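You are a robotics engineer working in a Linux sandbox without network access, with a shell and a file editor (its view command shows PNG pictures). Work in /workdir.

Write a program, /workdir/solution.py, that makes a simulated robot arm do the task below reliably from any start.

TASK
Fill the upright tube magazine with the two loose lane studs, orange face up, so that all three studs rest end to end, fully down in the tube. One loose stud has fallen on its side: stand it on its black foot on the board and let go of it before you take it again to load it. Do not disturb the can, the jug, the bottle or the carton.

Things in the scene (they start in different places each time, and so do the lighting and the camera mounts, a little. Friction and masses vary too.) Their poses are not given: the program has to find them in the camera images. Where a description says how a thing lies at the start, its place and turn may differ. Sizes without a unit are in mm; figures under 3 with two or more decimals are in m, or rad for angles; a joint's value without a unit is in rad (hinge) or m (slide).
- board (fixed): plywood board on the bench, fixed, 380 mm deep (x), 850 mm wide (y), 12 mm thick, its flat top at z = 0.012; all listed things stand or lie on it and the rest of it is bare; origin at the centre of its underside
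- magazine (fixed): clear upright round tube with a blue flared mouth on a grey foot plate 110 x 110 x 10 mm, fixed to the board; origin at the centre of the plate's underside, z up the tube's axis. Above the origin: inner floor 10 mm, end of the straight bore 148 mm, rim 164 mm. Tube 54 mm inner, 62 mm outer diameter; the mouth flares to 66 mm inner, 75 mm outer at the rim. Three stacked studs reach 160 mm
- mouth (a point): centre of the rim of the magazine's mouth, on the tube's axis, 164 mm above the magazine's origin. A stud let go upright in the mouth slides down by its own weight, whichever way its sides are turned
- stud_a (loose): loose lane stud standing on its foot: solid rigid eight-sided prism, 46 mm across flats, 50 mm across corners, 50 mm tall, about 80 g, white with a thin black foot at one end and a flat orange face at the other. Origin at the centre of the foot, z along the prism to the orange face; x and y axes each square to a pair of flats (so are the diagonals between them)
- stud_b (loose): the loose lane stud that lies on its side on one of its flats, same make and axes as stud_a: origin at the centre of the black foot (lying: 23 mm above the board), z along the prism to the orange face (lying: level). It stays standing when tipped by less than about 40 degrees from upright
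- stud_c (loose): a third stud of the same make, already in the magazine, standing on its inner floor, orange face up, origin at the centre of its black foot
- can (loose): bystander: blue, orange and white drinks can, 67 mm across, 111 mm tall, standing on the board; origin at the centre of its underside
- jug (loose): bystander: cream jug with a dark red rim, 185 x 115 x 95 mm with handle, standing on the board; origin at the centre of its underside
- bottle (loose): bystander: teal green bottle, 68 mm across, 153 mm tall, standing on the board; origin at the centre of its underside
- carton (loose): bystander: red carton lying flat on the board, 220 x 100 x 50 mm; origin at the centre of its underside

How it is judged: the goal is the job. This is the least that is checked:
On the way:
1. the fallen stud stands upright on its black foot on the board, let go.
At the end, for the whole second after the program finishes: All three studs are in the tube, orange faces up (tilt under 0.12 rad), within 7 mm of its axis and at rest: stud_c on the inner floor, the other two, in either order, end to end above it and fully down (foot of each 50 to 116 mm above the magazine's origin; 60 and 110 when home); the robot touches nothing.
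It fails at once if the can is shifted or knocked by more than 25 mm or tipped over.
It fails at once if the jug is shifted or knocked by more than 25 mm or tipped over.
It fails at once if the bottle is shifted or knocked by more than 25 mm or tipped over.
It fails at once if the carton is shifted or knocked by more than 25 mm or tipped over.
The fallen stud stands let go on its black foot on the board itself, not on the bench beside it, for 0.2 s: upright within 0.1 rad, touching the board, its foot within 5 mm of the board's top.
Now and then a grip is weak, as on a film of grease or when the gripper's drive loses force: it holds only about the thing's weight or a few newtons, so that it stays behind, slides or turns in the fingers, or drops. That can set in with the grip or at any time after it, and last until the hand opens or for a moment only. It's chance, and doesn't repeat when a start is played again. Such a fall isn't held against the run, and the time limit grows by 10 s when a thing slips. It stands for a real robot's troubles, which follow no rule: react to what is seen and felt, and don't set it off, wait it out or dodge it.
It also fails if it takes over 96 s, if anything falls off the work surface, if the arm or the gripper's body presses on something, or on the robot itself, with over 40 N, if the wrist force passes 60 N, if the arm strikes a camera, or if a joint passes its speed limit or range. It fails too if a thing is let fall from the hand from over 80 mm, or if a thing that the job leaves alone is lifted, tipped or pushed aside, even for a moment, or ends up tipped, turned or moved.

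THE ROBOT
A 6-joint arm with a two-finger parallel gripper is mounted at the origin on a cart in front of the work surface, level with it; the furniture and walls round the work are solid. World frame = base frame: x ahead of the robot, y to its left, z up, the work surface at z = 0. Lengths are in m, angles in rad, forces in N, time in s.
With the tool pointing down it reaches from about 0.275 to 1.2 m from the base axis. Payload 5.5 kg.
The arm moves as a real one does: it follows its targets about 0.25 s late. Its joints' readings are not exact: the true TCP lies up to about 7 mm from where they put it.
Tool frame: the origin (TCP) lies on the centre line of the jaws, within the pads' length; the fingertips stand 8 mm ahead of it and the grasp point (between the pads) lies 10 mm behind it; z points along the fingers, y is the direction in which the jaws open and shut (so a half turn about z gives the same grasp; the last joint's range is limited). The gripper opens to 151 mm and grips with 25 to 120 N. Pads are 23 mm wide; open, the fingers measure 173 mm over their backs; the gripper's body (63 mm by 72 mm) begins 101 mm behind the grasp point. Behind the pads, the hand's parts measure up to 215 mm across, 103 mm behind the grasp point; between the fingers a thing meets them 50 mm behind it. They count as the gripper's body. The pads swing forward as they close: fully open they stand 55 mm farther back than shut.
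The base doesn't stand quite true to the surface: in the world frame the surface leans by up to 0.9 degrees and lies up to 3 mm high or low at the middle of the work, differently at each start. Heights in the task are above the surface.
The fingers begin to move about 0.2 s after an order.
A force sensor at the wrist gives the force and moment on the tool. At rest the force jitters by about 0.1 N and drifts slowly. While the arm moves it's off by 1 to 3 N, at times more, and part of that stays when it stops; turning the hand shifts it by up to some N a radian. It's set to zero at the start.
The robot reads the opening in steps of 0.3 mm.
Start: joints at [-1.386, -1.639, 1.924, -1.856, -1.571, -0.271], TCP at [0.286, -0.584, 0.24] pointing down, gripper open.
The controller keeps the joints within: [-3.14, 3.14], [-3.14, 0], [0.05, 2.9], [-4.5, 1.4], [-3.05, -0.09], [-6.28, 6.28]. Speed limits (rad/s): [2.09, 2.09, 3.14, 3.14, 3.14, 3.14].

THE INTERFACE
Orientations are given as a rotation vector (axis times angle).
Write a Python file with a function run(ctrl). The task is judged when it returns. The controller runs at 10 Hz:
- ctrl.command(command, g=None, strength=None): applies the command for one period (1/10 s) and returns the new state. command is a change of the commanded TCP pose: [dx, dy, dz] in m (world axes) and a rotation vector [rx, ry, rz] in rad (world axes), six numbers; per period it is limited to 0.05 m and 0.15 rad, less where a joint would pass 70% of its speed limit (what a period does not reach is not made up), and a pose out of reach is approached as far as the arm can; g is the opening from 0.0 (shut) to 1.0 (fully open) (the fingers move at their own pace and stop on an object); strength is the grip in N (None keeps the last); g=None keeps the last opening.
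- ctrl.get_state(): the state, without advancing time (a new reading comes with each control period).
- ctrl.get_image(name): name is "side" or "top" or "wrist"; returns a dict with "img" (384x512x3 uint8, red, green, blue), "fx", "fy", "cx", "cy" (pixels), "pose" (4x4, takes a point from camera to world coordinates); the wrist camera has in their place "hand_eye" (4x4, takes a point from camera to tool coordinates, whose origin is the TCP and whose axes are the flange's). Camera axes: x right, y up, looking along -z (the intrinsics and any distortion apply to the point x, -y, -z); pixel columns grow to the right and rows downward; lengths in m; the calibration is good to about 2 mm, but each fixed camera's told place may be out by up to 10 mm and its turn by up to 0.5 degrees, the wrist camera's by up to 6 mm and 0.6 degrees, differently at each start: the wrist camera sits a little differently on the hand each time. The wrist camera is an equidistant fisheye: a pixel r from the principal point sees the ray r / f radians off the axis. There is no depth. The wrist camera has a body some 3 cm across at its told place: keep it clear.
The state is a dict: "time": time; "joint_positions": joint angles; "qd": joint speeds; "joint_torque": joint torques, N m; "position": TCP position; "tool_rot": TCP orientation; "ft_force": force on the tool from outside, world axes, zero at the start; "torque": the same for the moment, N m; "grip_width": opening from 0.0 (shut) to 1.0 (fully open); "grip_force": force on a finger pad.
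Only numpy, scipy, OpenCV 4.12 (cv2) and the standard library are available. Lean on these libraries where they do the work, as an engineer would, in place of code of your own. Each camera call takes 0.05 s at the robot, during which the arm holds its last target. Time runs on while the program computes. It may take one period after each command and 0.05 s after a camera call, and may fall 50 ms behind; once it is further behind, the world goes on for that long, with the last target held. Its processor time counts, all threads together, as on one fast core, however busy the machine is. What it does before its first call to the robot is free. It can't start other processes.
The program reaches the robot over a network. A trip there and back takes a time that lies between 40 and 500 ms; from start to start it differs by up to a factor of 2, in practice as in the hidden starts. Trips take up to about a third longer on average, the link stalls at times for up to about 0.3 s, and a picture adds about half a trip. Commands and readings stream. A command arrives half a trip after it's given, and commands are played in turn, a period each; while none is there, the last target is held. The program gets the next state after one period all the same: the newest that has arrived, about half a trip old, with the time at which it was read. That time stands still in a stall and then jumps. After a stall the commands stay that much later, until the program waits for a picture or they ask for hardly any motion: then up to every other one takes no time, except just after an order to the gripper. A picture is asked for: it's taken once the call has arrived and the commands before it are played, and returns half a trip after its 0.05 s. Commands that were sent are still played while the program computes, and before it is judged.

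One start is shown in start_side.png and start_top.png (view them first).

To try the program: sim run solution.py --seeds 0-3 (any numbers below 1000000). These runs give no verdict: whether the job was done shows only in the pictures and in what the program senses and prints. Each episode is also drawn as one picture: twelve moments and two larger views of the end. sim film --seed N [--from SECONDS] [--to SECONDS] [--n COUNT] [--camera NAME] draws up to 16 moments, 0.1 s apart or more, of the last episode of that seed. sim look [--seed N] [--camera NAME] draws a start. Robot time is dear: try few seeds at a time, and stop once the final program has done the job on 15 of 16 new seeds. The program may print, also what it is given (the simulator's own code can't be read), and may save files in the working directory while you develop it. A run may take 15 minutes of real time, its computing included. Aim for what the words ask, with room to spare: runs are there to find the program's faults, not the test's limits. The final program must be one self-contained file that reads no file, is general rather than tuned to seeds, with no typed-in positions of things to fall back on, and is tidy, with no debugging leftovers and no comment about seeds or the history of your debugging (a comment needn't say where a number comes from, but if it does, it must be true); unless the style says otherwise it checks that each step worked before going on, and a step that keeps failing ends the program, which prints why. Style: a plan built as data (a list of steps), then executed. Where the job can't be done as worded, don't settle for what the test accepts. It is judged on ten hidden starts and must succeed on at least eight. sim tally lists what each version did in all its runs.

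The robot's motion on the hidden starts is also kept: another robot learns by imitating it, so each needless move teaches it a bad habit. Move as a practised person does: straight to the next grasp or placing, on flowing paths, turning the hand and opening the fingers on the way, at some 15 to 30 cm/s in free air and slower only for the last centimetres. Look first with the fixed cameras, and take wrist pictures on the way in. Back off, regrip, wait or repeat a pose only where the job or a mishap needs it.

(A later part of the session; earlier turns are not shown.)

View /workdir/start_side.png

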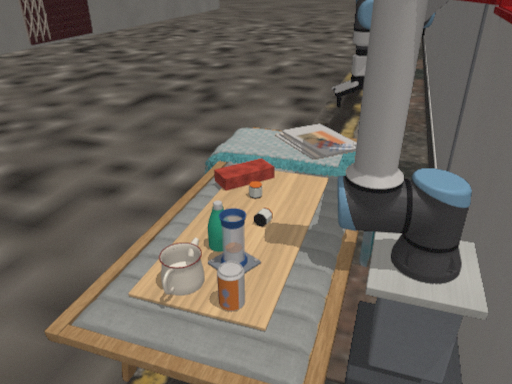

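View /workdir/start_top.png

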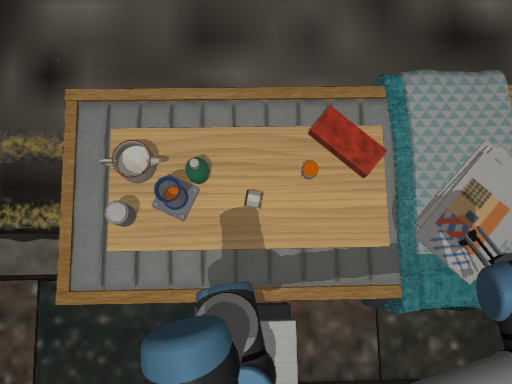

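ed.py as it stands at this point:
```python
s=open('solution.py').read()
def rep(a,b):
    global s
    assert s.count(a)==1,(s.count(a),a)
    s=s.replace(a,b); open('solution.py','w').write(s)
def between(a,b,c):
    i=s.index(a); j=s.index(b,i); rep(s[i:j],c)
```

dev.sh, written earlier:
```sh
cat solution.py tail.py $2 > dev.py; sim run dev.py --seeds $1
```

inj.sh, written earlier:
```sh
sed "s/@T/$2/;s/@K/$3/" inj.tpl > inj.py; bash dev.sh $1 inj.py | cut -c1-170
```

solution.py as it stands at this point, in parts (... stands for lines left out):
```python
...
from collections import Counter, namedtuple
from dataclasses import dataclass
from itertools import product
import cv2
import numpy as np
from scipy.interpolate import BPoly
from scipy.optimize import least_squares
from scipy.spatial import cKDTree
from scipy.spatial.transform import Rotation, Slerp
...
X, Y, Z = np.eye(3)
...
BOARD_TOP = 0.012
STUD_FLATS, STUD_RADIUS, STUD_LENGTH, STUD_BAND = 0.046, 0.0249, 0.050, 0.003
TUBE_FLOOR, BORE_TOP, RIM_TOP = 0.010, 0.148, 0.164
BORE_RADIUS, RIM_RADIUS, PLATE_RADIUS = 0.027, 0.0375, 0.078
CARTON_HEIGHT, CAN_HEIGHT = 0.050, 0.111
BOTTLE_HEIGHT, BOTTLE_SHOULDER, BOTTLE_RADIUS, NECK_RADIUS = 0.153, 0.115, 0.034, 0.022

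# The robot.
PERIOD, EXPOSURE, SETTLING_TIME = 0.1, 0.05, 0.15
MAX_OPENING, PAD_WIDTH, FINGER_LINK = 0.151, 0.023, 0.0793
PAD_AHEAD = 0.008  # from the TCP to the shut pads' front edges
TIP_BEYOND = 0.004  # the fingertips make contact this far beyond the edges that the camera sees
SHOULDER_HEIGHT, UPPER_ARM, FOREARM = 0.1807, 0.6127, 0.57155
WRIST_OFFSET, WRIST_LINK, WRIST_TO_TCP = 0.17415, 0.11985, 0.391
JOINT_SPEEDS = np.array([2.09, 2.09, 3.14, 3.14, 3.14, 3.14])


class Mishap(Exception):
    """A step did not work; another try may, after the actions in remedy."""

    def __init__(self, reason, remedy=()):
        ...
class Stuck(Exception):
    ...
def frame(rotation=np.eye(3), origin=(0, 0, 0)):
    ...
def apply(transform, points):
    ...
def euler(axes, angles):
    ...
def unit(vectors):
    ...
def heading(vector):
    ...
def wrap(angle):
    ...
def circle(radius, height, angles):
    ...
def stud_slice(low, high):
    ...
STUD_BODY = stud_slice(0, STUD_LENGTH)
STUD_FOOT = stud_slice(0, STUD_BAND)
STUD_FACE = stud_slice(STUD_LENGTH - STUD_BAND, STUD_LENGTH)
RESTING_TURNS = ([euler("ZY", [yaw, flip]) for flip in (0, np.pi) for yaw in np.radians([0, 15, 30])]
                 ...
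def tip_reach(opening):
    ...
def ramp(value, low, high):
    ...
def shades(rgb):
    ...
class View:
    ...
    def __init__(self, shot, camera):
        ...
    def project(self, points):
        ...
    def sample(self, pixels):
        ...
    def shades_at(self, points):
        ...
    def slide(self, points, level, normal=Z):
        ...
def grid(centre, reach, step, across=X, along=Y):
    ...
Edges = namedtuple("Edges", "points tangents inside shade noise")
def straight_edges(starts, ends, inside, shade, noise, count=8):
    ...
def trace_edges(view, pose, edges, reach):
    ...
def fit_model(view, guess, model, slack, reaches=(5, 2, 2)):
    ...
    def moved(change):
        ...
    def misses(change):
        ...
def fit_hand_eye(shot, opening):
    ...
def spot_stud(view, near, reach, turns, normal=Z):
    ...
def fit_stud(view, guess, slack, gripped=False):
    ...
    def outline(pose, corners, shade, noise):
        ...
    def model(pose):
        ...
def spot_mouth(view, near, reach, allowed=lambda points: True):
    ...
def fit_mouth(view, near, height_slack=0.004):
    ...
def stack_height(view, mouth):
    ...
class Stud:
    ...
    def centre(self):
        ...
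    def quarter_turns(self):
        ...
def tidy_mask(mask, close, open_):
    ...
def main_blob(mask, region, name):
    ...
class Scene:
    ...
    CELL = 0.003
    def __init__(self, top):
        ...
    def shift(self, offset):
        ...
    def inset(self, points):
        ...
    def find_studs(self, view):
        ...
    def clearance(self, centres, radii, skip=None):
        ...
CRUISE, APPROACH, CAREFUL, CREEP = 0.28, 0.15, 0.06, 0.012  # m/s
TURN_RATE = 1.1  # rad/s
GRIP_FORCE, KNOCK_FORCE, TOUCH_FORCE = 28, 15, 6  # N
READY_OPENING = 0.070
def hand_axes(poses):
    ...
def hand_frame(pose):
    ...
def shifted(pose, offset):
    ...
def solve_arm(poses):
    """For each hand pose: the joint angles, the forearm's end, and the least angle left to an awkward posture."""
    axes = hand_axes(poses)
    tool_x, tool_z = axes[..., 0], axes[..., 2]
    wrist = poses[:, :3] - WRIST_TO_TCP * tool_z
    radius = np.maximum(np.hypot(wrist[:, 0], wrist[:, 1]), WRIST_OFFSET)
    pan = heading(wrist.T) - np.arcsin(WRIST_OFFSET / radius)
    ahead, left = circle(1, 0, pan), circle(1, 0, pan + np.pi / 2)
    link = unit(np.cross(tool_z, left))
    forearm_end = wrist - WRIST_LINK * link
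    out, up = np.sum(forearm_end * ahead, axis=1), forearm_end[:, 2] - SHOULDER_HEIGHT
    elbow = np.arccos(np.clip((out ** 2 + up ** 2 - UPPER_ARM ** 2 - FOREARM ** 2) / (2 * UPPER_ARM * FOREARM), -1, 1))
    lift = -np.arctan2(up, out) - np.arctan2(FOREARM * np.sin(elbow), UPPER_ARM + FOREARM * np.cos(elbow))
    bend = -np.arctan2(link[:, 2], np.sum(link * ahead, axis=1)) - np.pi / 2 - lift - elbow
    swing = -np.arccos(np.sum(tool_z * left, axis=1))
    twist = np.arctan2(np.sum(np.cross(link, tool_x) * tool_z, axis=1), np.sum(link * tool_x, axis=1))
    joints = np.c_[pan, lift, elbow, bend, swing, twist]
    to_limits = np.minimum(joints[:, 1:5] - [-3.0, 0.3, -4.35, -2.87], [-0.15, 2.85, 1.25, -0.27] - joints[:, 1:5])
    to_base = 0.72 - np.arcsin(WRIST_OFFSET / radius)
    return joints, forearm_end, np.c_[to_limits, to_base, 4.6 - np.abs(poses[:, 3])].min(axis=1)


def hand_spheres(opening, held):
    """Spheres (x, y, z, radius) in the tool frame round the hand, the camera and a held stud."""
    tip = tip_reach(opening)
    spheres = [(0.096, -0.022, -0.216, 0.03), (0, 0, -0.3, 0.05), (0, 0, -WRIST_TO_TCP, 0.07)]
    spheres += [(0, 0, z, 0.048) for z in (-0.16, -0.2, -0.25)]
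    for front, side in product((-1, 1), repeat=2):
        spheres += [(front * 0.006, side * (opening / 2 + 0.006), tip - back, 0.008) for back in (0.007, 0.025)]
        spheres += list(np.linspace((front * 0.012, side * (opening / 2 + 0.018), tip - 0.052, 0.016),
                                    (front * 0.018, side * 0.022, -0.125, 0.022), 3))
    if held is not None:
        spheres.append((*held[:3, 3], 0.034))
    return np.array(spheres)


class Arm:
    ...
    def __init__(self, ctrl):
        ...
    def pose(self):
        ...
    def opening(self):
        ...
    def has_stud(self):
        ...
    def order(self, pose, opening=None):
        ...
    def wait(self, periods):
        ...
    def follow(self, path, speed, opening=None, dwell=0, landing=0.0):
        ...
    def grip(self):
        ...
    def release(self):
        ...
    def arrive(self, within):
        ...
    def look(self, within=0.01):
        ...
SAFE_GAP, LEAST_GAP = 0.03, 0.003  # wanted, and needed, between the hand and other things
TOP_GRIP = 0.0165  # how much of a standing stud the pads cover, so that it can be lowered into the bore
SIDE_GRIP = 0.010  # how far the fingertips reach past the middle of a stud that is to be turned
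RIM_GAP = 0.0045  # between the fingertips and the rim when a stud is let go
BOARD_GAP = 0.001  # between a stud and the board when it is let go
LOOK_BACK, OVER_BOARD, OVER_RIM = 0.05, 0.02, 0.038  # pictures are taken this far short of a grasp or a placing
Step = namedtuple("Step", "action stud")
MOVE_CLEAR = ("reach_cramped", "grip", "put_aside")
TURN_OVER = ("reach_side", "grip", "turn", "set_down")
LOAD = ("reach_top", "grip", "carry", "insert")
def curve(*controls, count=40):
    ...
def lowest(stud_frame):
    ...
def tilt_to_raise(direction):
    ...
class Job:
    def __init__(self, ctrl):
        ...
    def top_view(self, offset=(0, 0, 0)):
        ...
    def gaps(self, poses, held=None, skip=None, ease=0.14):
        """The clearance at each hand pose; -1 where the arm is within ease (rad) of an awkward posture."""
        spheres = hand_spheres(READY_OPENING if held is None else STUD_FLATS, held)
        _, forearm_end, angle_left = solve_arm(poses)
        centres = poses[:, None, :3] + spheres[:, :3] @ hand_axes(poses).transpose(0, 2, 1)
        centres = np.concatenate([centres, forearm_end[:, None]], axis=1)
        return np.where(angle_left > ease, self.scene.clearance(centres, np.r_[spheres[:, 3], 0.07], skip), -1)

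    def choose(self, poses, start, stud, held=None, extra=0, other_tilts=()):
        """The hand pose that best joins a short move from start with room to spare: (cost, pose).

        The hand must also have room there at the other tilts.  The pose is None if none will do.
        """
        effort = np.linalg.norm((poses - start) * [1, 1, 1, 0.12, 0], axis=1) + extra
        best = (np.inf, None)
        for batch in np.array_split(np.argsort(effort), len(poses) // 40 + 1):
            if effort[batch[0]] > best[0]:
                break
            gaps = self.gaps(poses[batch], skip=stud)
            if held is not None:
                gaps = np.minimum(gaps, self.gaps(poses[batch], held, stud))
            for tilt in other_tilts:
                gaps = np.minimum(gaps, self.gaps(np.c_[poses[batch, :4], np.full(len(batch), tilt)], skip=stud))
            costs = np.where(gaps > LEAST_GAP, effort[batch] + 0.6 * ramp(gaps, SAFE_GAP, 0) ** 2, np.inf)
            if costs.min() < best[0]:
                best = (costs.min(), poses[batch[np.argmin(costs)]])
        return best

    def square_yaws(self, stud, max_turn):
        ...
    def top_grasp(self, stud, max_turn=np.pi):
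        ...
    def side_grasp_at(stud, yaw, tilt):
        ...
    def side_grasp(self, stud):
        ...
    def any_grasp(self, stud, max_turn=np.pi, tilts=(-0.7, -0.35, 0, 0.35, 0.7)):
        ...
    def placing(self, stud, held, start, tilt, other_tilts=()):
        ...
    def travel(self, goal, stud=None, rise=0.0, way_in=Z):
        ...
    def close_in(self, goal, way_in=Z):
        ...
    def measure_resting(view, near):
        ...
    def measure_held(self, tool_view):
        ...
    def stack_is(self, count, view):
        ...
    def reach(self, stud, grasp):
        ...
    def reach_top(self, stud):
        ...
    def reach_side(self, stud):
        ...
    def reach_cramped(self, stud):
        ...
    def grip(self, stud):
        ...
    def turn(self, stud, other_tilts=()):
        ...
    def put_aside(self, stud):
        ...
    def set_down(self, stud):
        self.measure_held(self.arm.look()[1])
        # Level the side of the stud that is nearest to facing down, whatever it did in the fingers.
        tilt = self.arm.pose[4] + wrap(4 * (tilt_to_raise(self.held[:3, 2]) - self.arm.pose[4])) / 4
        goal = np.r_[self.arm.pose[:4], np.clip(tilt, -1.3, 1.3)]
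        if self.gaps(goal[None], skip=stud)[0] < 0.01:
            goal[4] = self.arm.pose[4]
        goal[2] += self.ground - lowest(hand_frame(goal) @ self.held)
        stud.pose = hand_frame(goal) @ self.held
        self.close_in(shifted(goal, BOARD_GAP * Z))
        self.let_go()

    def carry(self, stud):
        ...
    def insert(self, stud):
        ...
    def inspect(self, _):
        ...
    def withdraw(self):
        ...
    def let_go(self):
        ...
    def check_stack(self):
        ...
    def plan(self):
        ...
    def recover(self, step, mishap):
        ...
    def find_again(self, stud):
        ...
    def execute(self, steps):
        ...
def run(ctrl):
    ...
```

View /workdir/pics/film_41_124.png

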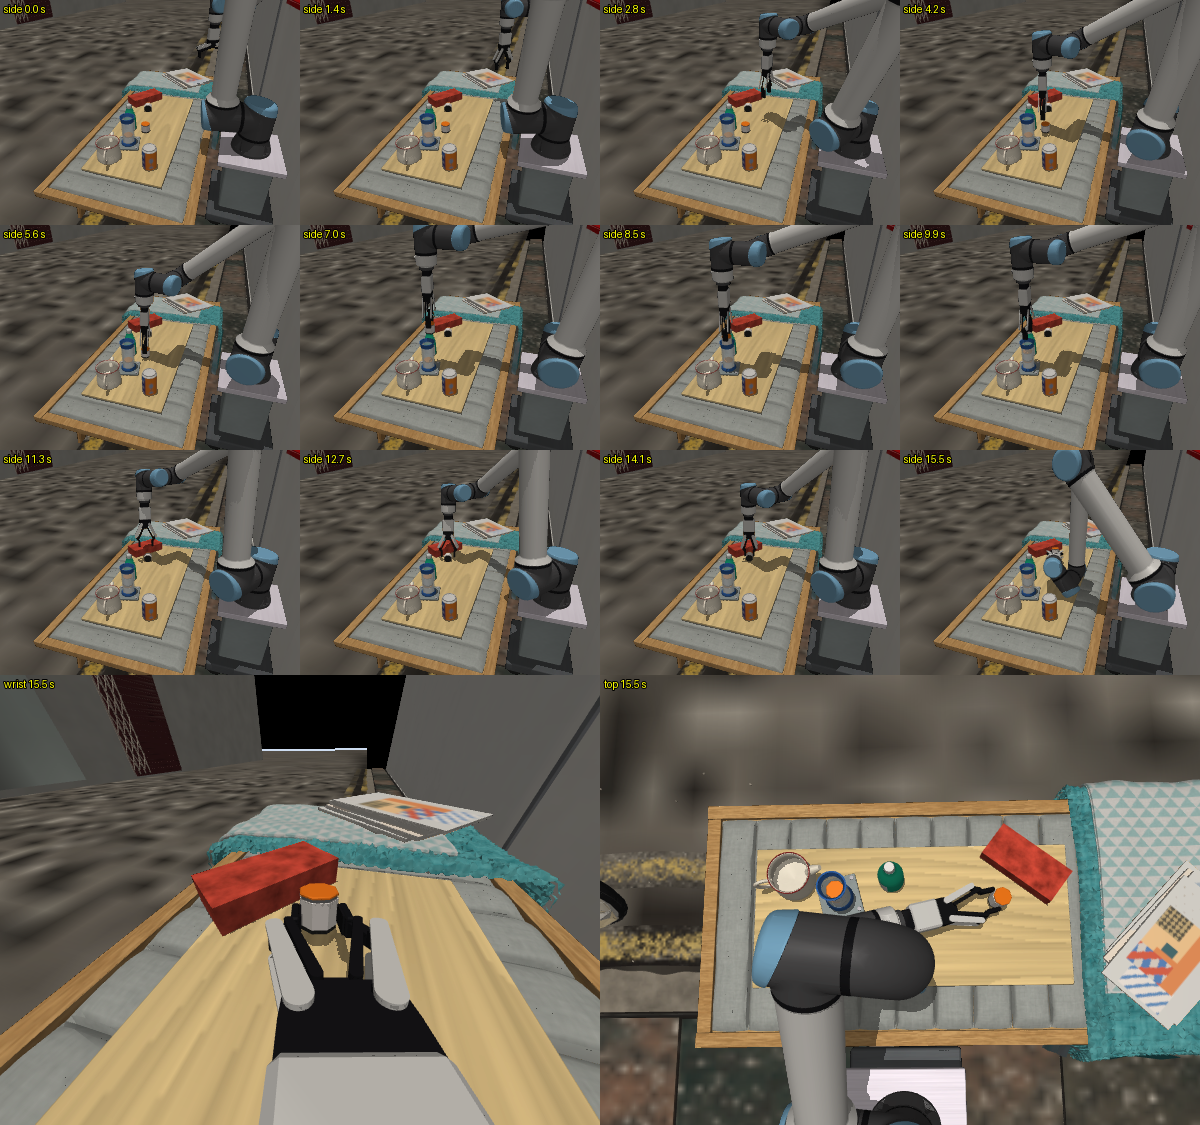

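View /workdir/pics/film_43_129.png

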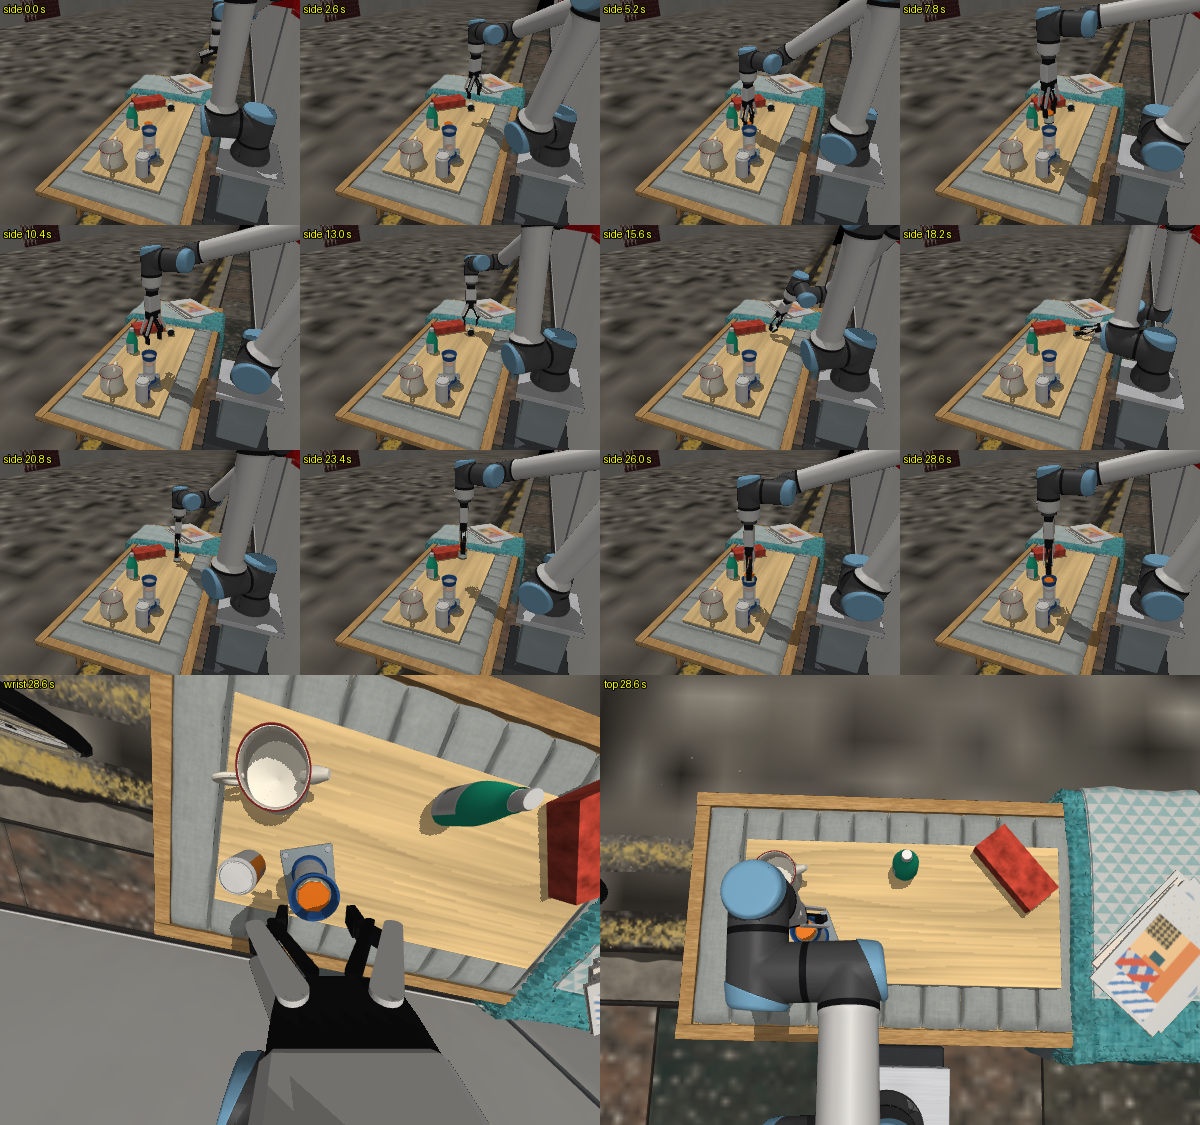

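```bash
cd /workdir; python3 - <<'E'
import pickle,glob,cv2,numpy as np
from solution import *
np.set_printoptions(precision=2,suppress=True)
for f in glob.glob('d/r*.pkl'):
    q=np.array([l[2]['joint_positions'] for l in pickle.load(open(f,'rb'))[0]])
    e=circle(1,0,q[:,0])*.6127*np.cos(q[:,1:2])+.039*circle(1,0,q[:,0]+1.57);e[:,2]=.18-.6127*np.sin(q[:,1]);i=e[:,0].argmin()
    print(f,e[i],q[:,0].min().round(2),q[:,2].max().round(2))
s,im=pickle.load(open('d/s0.pkl','rb'))
v=View(im['side'],im['side']['pose']);w=View(im['wrist'],frame(Rotation.from_rotvec(s['tool_rot']).as_matrix(),s['position'])@im['wrist']['hand_eye'])
T=[]
for V,n in((v,'side'),(w,'wrist')):
    I=cv2.resize(im[n]['img'][...,::-1],None,fx=1.8,fy=1.8)
    for x,c in((-.2,(0,0,255)),(-.4,(0,255,0)),(-.6,(255,0,0))):
        cv2.polylines(I,[(V.project(np.linspace([x,-3,-.6],[x,.3,-.6],50))*1.8).astype(np.int32)],False,c)
    T.append(I)
cv2.imwrite('a.png',np.hstack(T))
E
```

View /workdir/a.png

```text
d/r48496.pkl [-0.18  0.13  0.75] -1.39 2.69
d/r88507.pkl [-0.17  0.13  0.76] -1.39 2.71
d/r60727.pkl [-0.15  0.13  0.76] -1.39 2.39
d/r43832.pkl [-0.11  0.13  0.77] -1.39 2.48
d/r20017.pkl [-0.17  0.06  0.77] -1.39 2.67
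d/r39302.pkl [-0.2   0.12  0.75] -1.39 2.56
d/r5345.pkl [-0.1   0.08  0.78] -1.7 2.79
d/r92909.pkl [-0.12  0.08  0.78] -1.39 2.67
d/r25607.pkl [-0.18  0.22  0.72] -1.39 2.71
d/r44293.pkl [-0.05  0.11  0.78] -1.39 2.28
d/r76471.pkl [-0.19  0.1   0.76] -1.39 2.71
d/r54000.pkl [-0.2   0.11  0.75] -1.39 2.51
d/r31765.pkl [-0.22  0.08  0.75] -1.77 2.82
d/r86538.pkl [-0.21  0.08  0.75] -1.39 2.66
d/r15857.pkl [-0.21  0.13  0.74] -1.39 2.64
d/r34508.pkl [-0.2   0.08  0.76] -1.39 2.33
d/r75623.pkl [-0.17  0.1   0.76] -1.39 2.7
d/r32922.pkl [-0.17  0.1   0.76] -1.39 2.59
d/r18397.pkl [-0.17  0.14  0.75] -1.39 2.69
d/r40153.pkl [-0.22  0.17  0.73] -1.39 2.68
```

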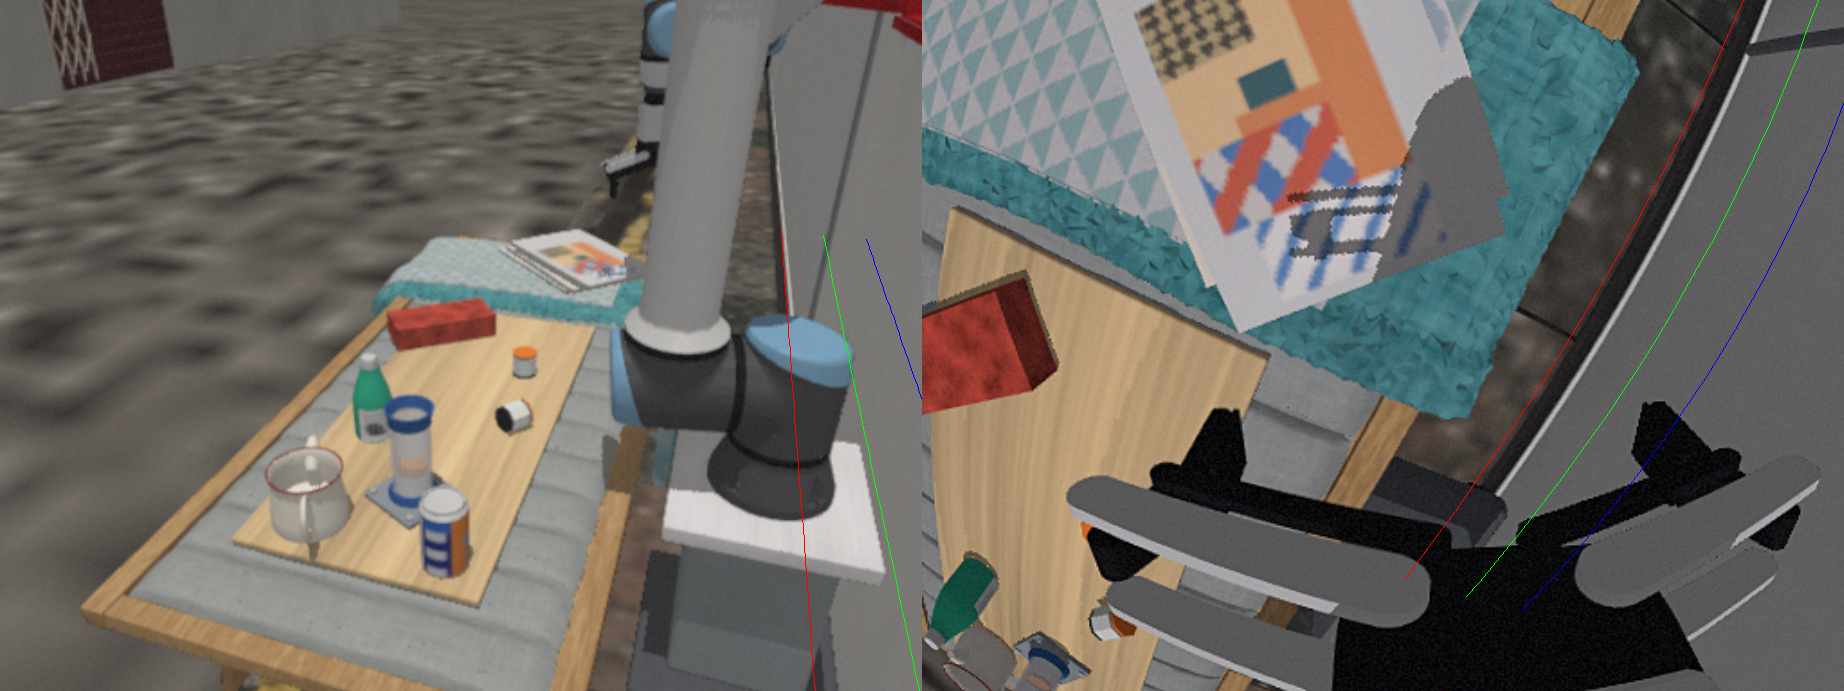

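```bash
cd /workdir; cat > wall.py <<'E'
def _r(ctrl):
    j=Job(ctrl); a=j.arm
    for p in ([.45,-.45,.4,-3.0,-.9],[.5,-.3,.6,-3.0,-1.15],[.6,.3,.6,-3.0,-1.15]):
        a.follow(curve(a.pose,np.array(p)),.28); a.look(.001)
_run=_r
E
bash dev.sh 0 wall.py; python3 - <<'E'
import pickle,cv2,numpy as np
log,pics,F=pickle.load(open('d/r40153.pkl','rb'))
T=[cv2.resize(p[2]['img'][...,::-1],None,fx=2,fy=2) for p in pics[1:5]]
cv2.imwrite('a.png',np.vstack([np.hstack(T[:2]),np.hstack(T[2:])]))
E
```

View /workdir/a.png

```text
seed 0: ran (10.38 s, 0.28 s of it while the program computed)
  peaks (forces smoothed over 0.04 s; joint_speed as a share of its limit): {'wrist_N': 1.15, 'joint_speed': 0.53}
  printed:
    d/r40153.pkl
seed 0 drawn, picture: /workdir/pics/film_45_0.png
1 run
```

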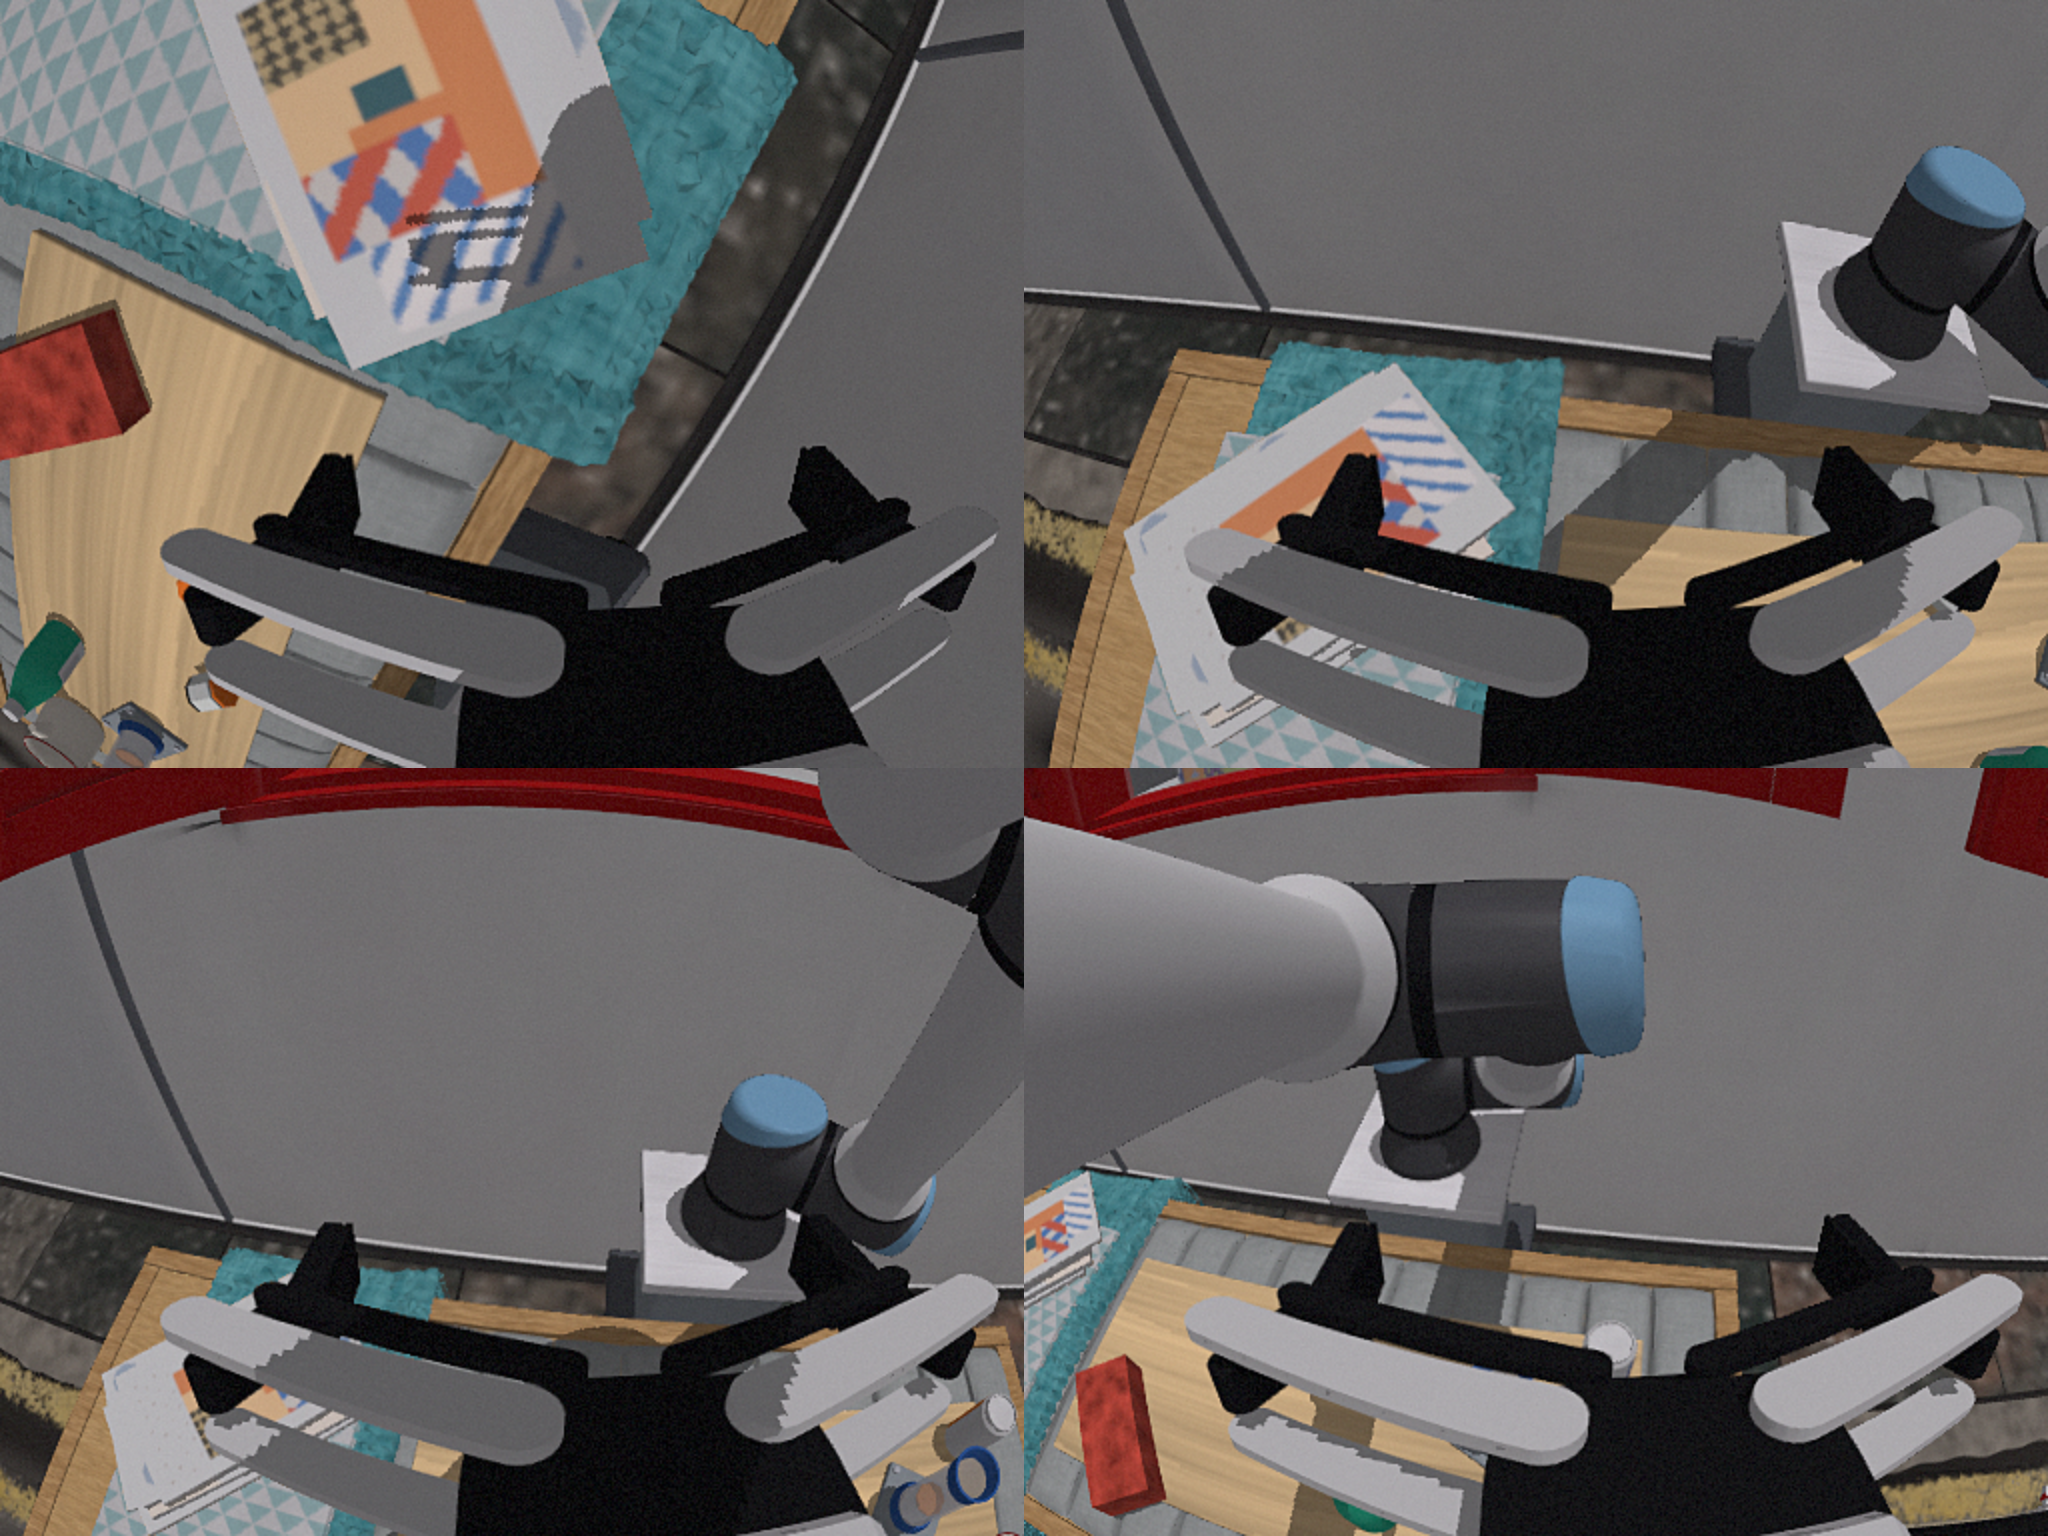

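```bash
cd /workdir; python3 - <<'E'
import pickle
from solution import *
np.set_printoptions(precision=3,suppress=True)
log,pics,F=pickle.load(open('d/r40153.pkl','rb'));H=fit_hand_eye(pics[1][2],.1509)
V=[View(p[2],frame(Rotation.from_rotvec(p[4]['tool_rot']).as_matrix(),p[4]['position'])@H) for p in pics[1:5]]
s,im=pickle.load(open('d/s0.pkl','rb'));V.append(View(im['side'],im['side']['pose']))
px=lambda i,p:(np.array(p)-[1024*(i%2),768*(i//2)])/2 if i<4 else np.array(p)/1.8
def tri(o):
    r=least_squares(lambda x:np.concatenate([V[i].project(x)-px(i,p) for i,p in o]),[-.3,-1,0]);print(r.x,r.fun)
tri([(0,(917,55)),(1,(1265,308)),(2,(228,1218)),(3,(1125,1170))])
tri([(2,(77,852)),(4,(880,12))])
def line(o):
    r=least_squares(lambda x:np.concatenate([V[i].project(np.r_[x[0],x[2+k],x[1]])-px(i,p) for k,(i,p) in enumerate(o)]),[-.3,.6]+[-.3]*len(o));print(r.x,r.fun)
line([(2,(300,815)),(2,(500,806)),(2,(800,840)),(3,(1200,810)),(3,(1500,790)),(4,(824,3))])
E
python3 -c "
import cv2
cv2.imwrite('/workdir/a.png',cv2.resize(cv2.imread('/workdir/start_side.png')[:80,380:],None,fx=6,fy=6))"; sim film --seed 125 --from 12.5 --to 14 --n 4 --camera side
```

```text
[-0.146 -1.184 -0.407] [ 0.548 -2.494  2.008  0.219  2.035  0.11  -0.426 -1.101]
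[-0.17  -1.221  0.595] [ 0.786  2.327  0.433 -2.382]
[-0.001  0.637 -0.643 -0.405 -0.073 -0.304  0.15  -0.75 ] [-0.065 -0.609  0.01  -0.651  0.295 -1.444  0.843  4.211 -0.002 -0.637
 -0.138  0.123]
picture: /workdir/pics/part_1_125.png
```

```bash
cd /workdir; python3 - <<'E'
from ed import *
rep("the joint angles, the forearm's end, and the least angle left to an awkward posture.","the joint angles, the middles of the wrist's housings, and the angle left to a limit.")
rep('return joints, forearm_end, np.c_','housings = np.stack([wrist, forearm_end, forearm_end - FOREARM_OFFSET * left], axis=1)\n    return joints, housings, np.c_')
rep('WRIST_OFFSET, WRIST_LINK, WRIST_TO_TCP = 0.17415, 0.11985, 0.391','WRIST_OFFSET, FOREARM_OFFSET, WRIST_LINK, WRIST_TO_TCP, HOUSING_RADIUS = 0.17415, 0.135, 0.11985, 0.391, 0.08')
rep(', (0, 0, -0.3, 0.05), (0, 0, -WRIST_TO_TCP, 0.07)]',']')
rep('(-0.16, -0.2, -0.25)','(-0.16, -0.2, -0.25, -0.3)')
between('        """The clearance at each hand pose','    def choose','''        """The clearance at each hand pose; -1 where the wrist hangs too low or is within ease (rad) of a limit."""
        spheres = hand_spheres(READY_OPENING if held is None else STUD_FLATS, held)
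        _, housings, angle_left = solve_arm(poses)
        centres = poses[:, None, :3] + spheres[:, :3] @ hand_axes(poses).transpose(0, 2, 1)
        gaps = self.scene.clearance(np.hstack([centres, housings]), np.r_[spheres[:, 3], [HOUSING_RADIUS] * 3], skip)
        over_board = housings[..., 2].min(axis=1) - HOUSING_RADIUS - BOARD_TOP
        return np.where((angle_left > ease) & (over_board > SAFE_GAP), gaps, -1)

''')
rep('''        if self.gaps(goal[None], skip=stud)[0] < 0.01:''','''        if self.gaps(shifted(goal, -OVER_BOARD * Z)[None], skip=stud, ease=0)[0] < LEAST_GAP:''')
E
python3 t9.py | grep -E "there|G-?[0-9] | -?[123]5\. .*\]"; sed -i 's/ | cut -c1-170//' inj.sh
F='grep -v -E ^1.run|d/r|grip.....\[|stack'
bash dev.sh 124 | cut -c1-150 | $F; bash dev.sh 148 | cut -c1-150 | $F;  bash inj.sh 14 insert 7 | cut -c1-150| $F; bash inj.sh 15 carry 11 | cut -c1-150| $F
cat > inj2.py <<'E'
_fs=Scene.find_studs
Scene.find_studs=lambda s,v:[] if v.fisheye else _fs(s,v)
E
sed "s/@T/carry/;s/@K/9/" inj.tpl >> inj2.py; bash dev.sh 16 inj2.py | cut -c1-150| $F
```

```text
102 99/0 G99 28/7 8/10 G19 18/7 [-36.  35.   0.   0. -20.] 52/0 G50 29/7
105 71/0 G67 28/7 8/14 G8 8/11 [-36.  25. -40. -40. -20.] 27/0 G65 25/8
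112 84/0 G81 28/10 8/15 G24 22/7 [-60.  35.   0.   0.  20.] 28/0 G57 28/15
121 48/0 G37 27/31 8/8 G28 28/7 [132. -25.   0.   0. -20.] 63/0 G80 28/10
123 98/0 G96 28/7 there is no room for the hand round the stud
124 27/0 G12 10/20 8/32 G12 18/48 [-72.  15.   0.  40. -60.] 26/0 G43 25/25
125 56/0 G36 28/57 8/32 G99 40/13 [-168.   15.    0.  -80.  -80.] 32/0 G89 29/25
129 36/0 G24 23/7 8/11 G6 8/48 [-72.  15. -40.   0.  80.] 67/0 G65 28/7
131 99/0 G99 28/7 8/29 G21 5/13 [-144.   25.    0.  -80.  -40.] 38/0 G68 27/9
140 92/0 G71 28/7 8/25 G43 26/14 [-144.   35.  -80.   40.   40.] 34/0 G80 28/10
143 99/0 G99 28/7 8/30 G32 33/7 [-24.  35.   0.   0. -20.] 76/0 G87 28/7
144 54/0 G34 28/7 8/7 G99 57/7 [-156.   35.    0.    0.    0.] 41/0 G99 28/7
148 53/0 G49 25/10 8/27 G3 6/52 [-72.  15. -80.   0.  80.] 94/0 G93 28/7
151 44/0 G38 9/8 8/30 G29 30/7 [-24.  35.   0.   0.  60.] 47/0 G49 28/7
155 99/0 G99 28/7 8/7 G7 20/10 [-132.   45.    0.   40.  -20.] 36/0 G53 28/7
seed 124: ran (26.59 s, 0.47 s of it while the program computed)
  peaks (forces smoothed over 0.04 s; joint_speed as a share of its limit): {'wrist_N': 12.38, 'joint_speed': 0.48}
  printed:
      3.9 reach_top [571.   25.7 112.1  15.    0. ] F[ 0.4  3.5 -0.2] stud [558.9  26.   36.7] ground 11.5 [[1.0, 0.97]]
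      5.5 grip      [558.9  26.   53.8  10.2   0. ] F[-4.4  1.2 10.7] w 45.0 f 30 []
      7.0 carry     [604.4 163.  258.   10.2   0. ] F[-4.9  1.1 11.6] fmin 29 []
      9.4 insert    [604.  165.2 188.1  10.2   0. ] F[-0.2  1.1 -2.2] held [-0.2  0.1 17.4] tilt 0.2 mouth [603.5 164.9 176. ] [[1.0, 0.5], [1.0, 0.5]
     11.8 reach_side[ 625.4 -217.9   83.6  -72.    15. ] F[1.7 2.7 0. ] stud [ 619.5 -206.2   31.8] ground 8.5 [[1.0, 1.0]]
     13.4 grip      [ 619.5 -205.8   30.4  -75.2   15. ] F[-2.7  0.5  8.8] w 45.0 f 29 []
     15.6 turn      [ 579.5 -205.8   53.4 -135.2  -75. ] F[ 1.6  0.3 -0.4] fmin 5 []
     17.1 set_down  [ 579.5 -205.8   36.1 -135.2  -74.5] F[-0.3 -0.5 -1.3] held [ 2.6  0.6 11.4] tilt -74.8 [[0.83, 1.0], [0.94, 1.0]]
     19.1 reach_top [ 569.8 -214.4   54.1 -135.2    0. ] F[0.  1.7 0.2] stud [ 575.5 -210.7   35.3] ground 10.0 [[1.0, 0.97]]
     20.1 grip      [ 575.5 -210.7   52.4 -134.7    0. ] F[-1.5 -0.4  5.4] w 45.0 f 30 []
     22.2 carry     [ 603.5  164.9  256.4 -134.7    0. ] F[-1.5 -0.3  5.6] fmin 29 []
     24.6 insert    [ 604.6  165.9  187.8 -134.7    0. ] F[-1.1  0.2 -1.5] held [-0.4  0.2 17.6] tilt 0.5 mouth [604.9 166.4 175.8] [[1.0, 0.29], [1.0
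    Done: three studs are seen fully down in the magazine.
seed 124 drawn, picture: /workdir/pics/film_46_124.png
seed 148: ran (28.72 s, 0.48 s of it while the program computed)
  peaks (forces smoothed over 0.04 s; joint_speed as a share of its limit): {'wrist_N': 16.44, 'joint_speed': 0.54}
  printed:
      3.5 reach_top [ 557.9 -111.9  102.1  -60.     0. ] F[-0.5 -3.4  1.5] stud [ 559.6 -107.3   37.7] ground 12.6 [[1.0, 0.99]]
      5.0 grip      [ 559.6 -107.3   54.8  -62.9    0. ] F[-3.1  0.5 10.9] w 45.0 f 30 []
      6.8 carry     [627.1 141.7 259.  -62.9   0. ] F[-3.8  0.9 12. ] fmin 29 []
      9.9 insert    [628.5 144.2 192.  -62.9   0. ] F[-1.2 -0.2  0.5] held [ 0.4  0.  17.1] tilt 0.1 mouth [628.4 144.1 180.8] [[1.0, 0.5], [1.0, 0.5]
     12.8 reach_side[ 534.5 -335.6   84.7  -72.    15. ] F[-0.8 -0.5  3.1] stud [ 531.5 -323.7   32.7] ground 9.6 [[1.0, 1.0]]
     14.4 grip      [ 531.4 -323.3   31.3  -66.8   15. ] F[-3.1  0.6 14.4] w 45.0 f 30 []
     17.0 turn      [ 491.4 -323.3   54.3   13.2  -75. ] F[-3.6  1.1 16.3] fmin 29 []
     18.6 set_down  [ 491.4 -323.3   37.    13.2  -74.5] F[-0.6 -0.6 -1.2] held [-0.8  0.7  0.5] tilt -75.6 [[0.92, 0.65], [0.98, 0.65]]
     20.7 reach_top [ 492.  -323.9   55.    13.2    0. ] F[-1.9  0.6  1. ] stud [ 486.4 -325.7   34.6] ground 9.3 [[1.0, 0.97]]
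     21.8 grip      [ 486.4 -325.7   51.7   13.9    0. ] F[1.  0.  4.6] w 45.0 f 30 []
     24.2 carry     [628.4 144.1 261.2  13.9   0. ] F[1.1 0.2 4.8] fmin 29 []
     26.7 insert    [628.  142.8 192.4  13.9   0. ] F[-0.1 -1.7 -0.5] held [ 0.5 -0.1 16.5] tilt 0.7 mouth [628.  142.5 180.2] [[1.0, 0.5], [1.0, 0.5]
    Done: three studs are seen fully down in the magazine.
seed 148 drawn, picture: /workdir/pics/film_47_148.png
seed 14: ran (25.44 s, 0.47 s of it while the program computed)
  peaks (forces smoothed over 0.04 s; joint_speed as a share of its limit): {'wrist_N': 13.94, 'joint_speed': 0.32}
  printed:
      3.5 reach_top [492.  -90.7 102.1 -60.    0. ] F[-2.8  0.2  1.2] stud [ 494.  -102.2   35.8] ground 10.8 [[0.94, 0.84]]
      5.1 grip      [ 494.  -102.2   52.9  -56.7    0. ] F[-3.5  2.7 11.7] w 45.0 f 30 []
      6.6 carry     [598.4  41.2 256.9 -56.7   0. ] F[-4.1  3.  13. ] fmin 29 []
      8.2 insert    [600.7  42.8 196.1 -56.7   0. ] F[1.6 2.2 0.9] held [ 1.4  0.  14.8] tilt 1.7 mouth [600.9  42.4 176.1] [[1.0, 0.54], [1.0, 0.54],
    8.2 s, insert: the stud slipped out of the fingers
     11.6 reach_side[ 551.2 -238.9   70.2  -84.    45. ] F[-0.6  2.4 -0.2] stud [ 546.3 -203.8   37.7] ground 13.8 [[1.0, 0.8]]
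     13.2 grip      [ 546.2 -202.8   36.7  -85.2   45. ] F[-2.1 -0.4  7.2] w 45.3 f 29 []
     15.1 turn      [ 546.2 -202.8   58.6  -85.2  -45. ] F[-2.4 -0.7  7.7] fmin 28 []
     16.6 set_down  [ 546.2 -202.8   39.5  -85.2  -42.8] F[-0.2  0.9 -1.5] held [-0.2  0.7 -0.7] tilt -42.5 [[1.0, 0.96], [1.0, 0.96]]
     18.1 reach_top [ 545.5 -202.1   59.1  -85.     0. ] F[-0.7  1.1 -0.2] stud [ 544.4 -198.5   38.6] ground 13.3 [[1.0, 0.86]]
     19.2 grip      [ 544.4 -198.5   55.6  -85.3    0. ] F[-0.2 -0.   4.4] w 45.0 f 30 []
     20.9 carry     [600.6  42.4 257.2 -85.3   0. ] F[-0.4  0.   4.7] fmin 30 []
     23.4 insert    [601.7  42.  188.9 -85.3   0. ] F[ 0.8  1.7 -1.9] held [-1.4  0.3 19. ] tilt -1.3 mouth [601.2  42.7 177. ] [[0.98, 0.62], [0.98, 
    Done: three studs are seen fully down in the magazine.
seed 14 drawn, picture: /workdir/pics/film_48_14.png
seed 15: ran (53.39 s, 0.75 s of it while the program computed)
  peaks (forces smoothed over 0.04 s; joint_speed as a share of its limit): {'wrist_N': 10.95, 'joint_speed': 0.53}
  printed:
      4.0 reach_top [581.   68.6 102.1 -45.    0. ] F[-1.5 -1.2 -1.8] stud [582.8  64.7  36.2] ground 10.7 [[1.0, 0.97]]
      5.6 grip      [582.8  64.7  53.3 -38.6   0. ] F[-3.1  0.5 10. ] w 45.0 f 30 []
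      7.2 carry     [491.9 229.2 257.8 -38.6   0. ] F[-3.7  0.4 11. ] fmin 0 []
      8.2 insert    [491.9 229.2 257.8 -38.6   0. ] F[-0.4  1.4  1.6] held [-0.9  0.9 16.9] tilt -0.6 mouth [491.9 229.2 177.2] [[0.0, 0.04], [0.25, 0
    8.2 s, insert: the stud does not show between the fingers
      9.4 reach_side[491.9 229.2 257.8 -38.6   0. ] F[-0.2 -0.1  0.6] stud [690.4 196.6  16.9] ground 10.7 []
    9.4 s, reach_side: there is no room for the hand round the stud
     11.6 reach_cramped[721.6 188.6  57.1 -14.3  40.1] F[-2.5 -2.1  1.2] stud [676.6 195.2  36.7] ground 12.5 [[1.0, 0.86]]
     11.6 grip      [721.6 188.6  57.1 -14.3  40.1] F[ 0.3 -0.3 -0. ] w 70.1 f 0 []
    11.6 s, grip: there is no room for the hand round the stud
     14.5 reach_cramped[672.9 178.4  85.7  77.6 -20.1] F[ 1.2 -1.3  1.8] stud [683.4 192.7  36.3] ground 12.8 [[0.91, 0.9]]
     16.0 grip      [683.4 192.7  38.3  77.6 -20.1] F[-2.4 -1.4  7.7] w 49.2 f 30 []
     17.8 turn      [523.4  -7.3  58.3  57.6 -20.1] F[-2.5 -1.2  8. ] fmin 29 []
     20.4 put_aside [523.4  -7.3  38.3  57.6 -20.1] F[-2.5 -1.2  8. ]  []
     22.8 reach_side[506.1   3.7  80.4 -32.4 -25. ] F[-1.1 -1.1  0.9] stud [523.7  -5.3  33.6] ground 10.4 [[1.0, 0.98]]
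     24.4 grip      [524.2  -5.7  32.4 -32.4 -25. ] F[-2.5  1.   6.2] w 45.0 f 29 []
     26.3 turn      [524.2  -5.7  55.  -32.4  65. ] F[-2.6  1.   6.7] fmin 29 []
     27.9 set_down  [524.2  -5.7  38.7 -32.4  65.8] F[-0.7  0.3  0.8] held [ 0.4 -1.4  1.2] tilt 66.7 [[0.85, 0.46], [0.77, 0.79]]
     30.0 reach_top [513.1   1.1  55.7 -32.3   0. ] F[-1.5 -1.5  1.1] stud [527.1  -7.5  35.6] ground 10.2 [[1.0, 0.99]]
     31.2 grip      [527.1  -7.5  52.7 -33.    0. ] F[-2.4  1.2  7.5] w 45.0 f 30 []
     32.9 carry     [490.6 229.  256.9 -33.    0. ] F[-2.4  1.2  7.6] fmin 29 []
     35.6 insert    [490.3 228.8 189.  -33.    0. ] F[-0.1  1.5  1. ] held [ 0.7 -0.2 16.8] tilt 0.2 mouth [491.  228.2 177.5] [[1.0, 0.17], [1.0, 0.1
     38.4 reach_side[ 568.7 -259.8   70.6  -36.    45. ] F[2.1 0.4 1.4] stud [ 537.3 -242.5   31.9] ground 8.4 [[1.0, 0.8]]
     40.0 grip      [ 536.5 -242.    30.9  -34.9   45. ] F[ 0.5 -0.3  6.5] w 45.3 f 29 []
     42.0 turn      [ 536.5 -282.    52.8  -54.9  -45. ] F[ 0.6 -0.3  6.9] fmin 29 []
     43.6 set_down  [ 536.5 -282.    31.6  -54.9  -44.8] F[-0.6  0.4 -1. ] held [ 0.7 -0.  -3.7] tilt -45.3 [[1.0, 1.0], [1.0, 1.0]]
     45.4 reach_top [ 535.4 -280.5   53.6  -54.5    0. ] F[-1.3  1.2  0.4] stud [ 532.9 -278.2   33. ] ground 7.5 [[1.0, 0.99]]
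     46.4 grip      [ 532.9 -278.2   50.1  -54.     0. ] F[-0.  -0.1  4.7] w 44.7 f 30 []
     48.9 carry     [491.  228.2 258.1 -54.    0. ] F[-0.3  0.3  4.8] fmin 30 []
     51.4 insert    [491.5 229.2 189.1 -54.    0. ] F[ 1.2  0.8 -0.8] held [-1.   0.2 19.2] tilt -2.2 mouth [491.4 228.8 177.3] [[0.79, 0.1], [0.79, 0
    Done: three studs are seen fully down in the magazine.
seed 15 drawn, picture: /workdir/pics/film_49_15.png
seed 16: ran (37.91 s, 0.57 s of it while the program computed)
  peaks (forces smoothed over 0.04 s; joint_speed as a share of its limit): {'wrist_N': 13.55, 'joint_speed': 0.5}
  printed:
      3.5 reach_top [472.8 -70.1 102.1 -75.    0. ] F[-1.6 -2.3 -0.4] stud [478.7 -62.7  41.1] ground 15.9 [[0.97, 0.93]]
      5.1 grip      [478.7 -62.7  58.2 -74.1   0. ] F[-3.8  1.8 11.7] w 45.0 f 30 []
      6.8 carry     [526.7  92.  259.7 -74.1   0. ] F[-4.3  2.1 12.8] fmin 0 []
    6.8 s, carry: the stud slipped out of the fingers
      9.8 reach_side[ 478.1  -60.    68.8 -106.7   45. ] F[1.6 1.9 0.8] stud [490.3 -28.1  41.1] ground 18.0 [[1.0, 0.56]]
     11.3 grip      [ 490.6  -27.2   40.1 -105.1   45. ] F[-6.  -2.1 12.8] w 45.3 f 28 []
     13.2 turn      [410.6 -27.2  62.  -85.1 -45. ] F[-5.  -1.7 12.2] fmin 28 []
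     14.7 set_down  [410.6 -27.2  45.1 -85.1 -44.5] F[-0.8  0.4 -2.4] held [-0.4  0.5  1.9] tilt -43.5 [[1.0, 0.96], [1.0, 0.71]]
     16.2 reach_top [410.4 -27.7  63.2 -85.    0. ] F[ 0.4 -1.8 -0.4] stud [408.1 -24.5  40.5] ground 15.4 [[1.0, 0.96]]
     17.2 grip      [408.1 -24.5  57.6 -85.2   0. ] F[-1.7  0.4  7.3] w 45.0 f 30 []
     18.7 carry     [528.4  92.6 257.7 -85.2   0. ] F[-1.9  0.5  7.7] fmin 29 []
     21.1 insert    [529.   93.  190.5 -85.2   0. ] F[-0.1 -0.1 -1.8] held [-1.1  0.2 18.5] tilt -1.5 mouth [529.1  92.7 178.7] [[1.0, 0.56], [1.0, 0.
     23.6 reach_side[ 460.8 -334.9   75.5  -48.    45. ] F[-0.8  3.6  1.6] stud [ 435.6 -307.8   43.1] ground 19.9 [[0.97, 0.65]]
     25.1 grip      [ 435.  -307.    42.1  -51.1   45. ] F[ 0.4 -0.7  6.7] w 45.3 f 29 []
     27.1 turn      [ 475.  -307.    64.1  -71.1  -45. ] F[ 0.5 -0.8  7.1] fmin 29 []
     28.6 set_down  [ 475.  -307.    45.7  -71.1  -44.1] F[ 0.4 -0.  -1.7] held [0.3 0.7 0.5] tilt -43.1 [[1.0, 0.98], [1.0, 0.73]]
     30.3 reach_top [ 474.5 -307.2   65.2  -71.1    0. ] F[-2.3  0.2  1.2] stud [ 471.5 -303.    43.2] ground 18.1 [[0.98, 0.91]]
     31.3 grip      [ 471.5 -303.    60.3  -70.5    0. ] F[-0.2 -0.   5.7] w 44.7 f 30 []
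     33.4 carry     [529.1  92.7 258.9 -70.5   0. ] F[-0.3  0.   5.8] fmin 29 []
     36.0 insert    [529.1  92.  190.6 -70.5   0. ] F[ 0.2  1.1 -1.1] held [-2.1  0.5 20.1] tilt -2.1 mouth [528.6  92.4 178.6] [[1.0, 0.65], [1.0, 0.
    Done: three studs are seen fully down in the magazine.
seed 16 drawn, picture: /workdir/pics/film_50_16.png
```

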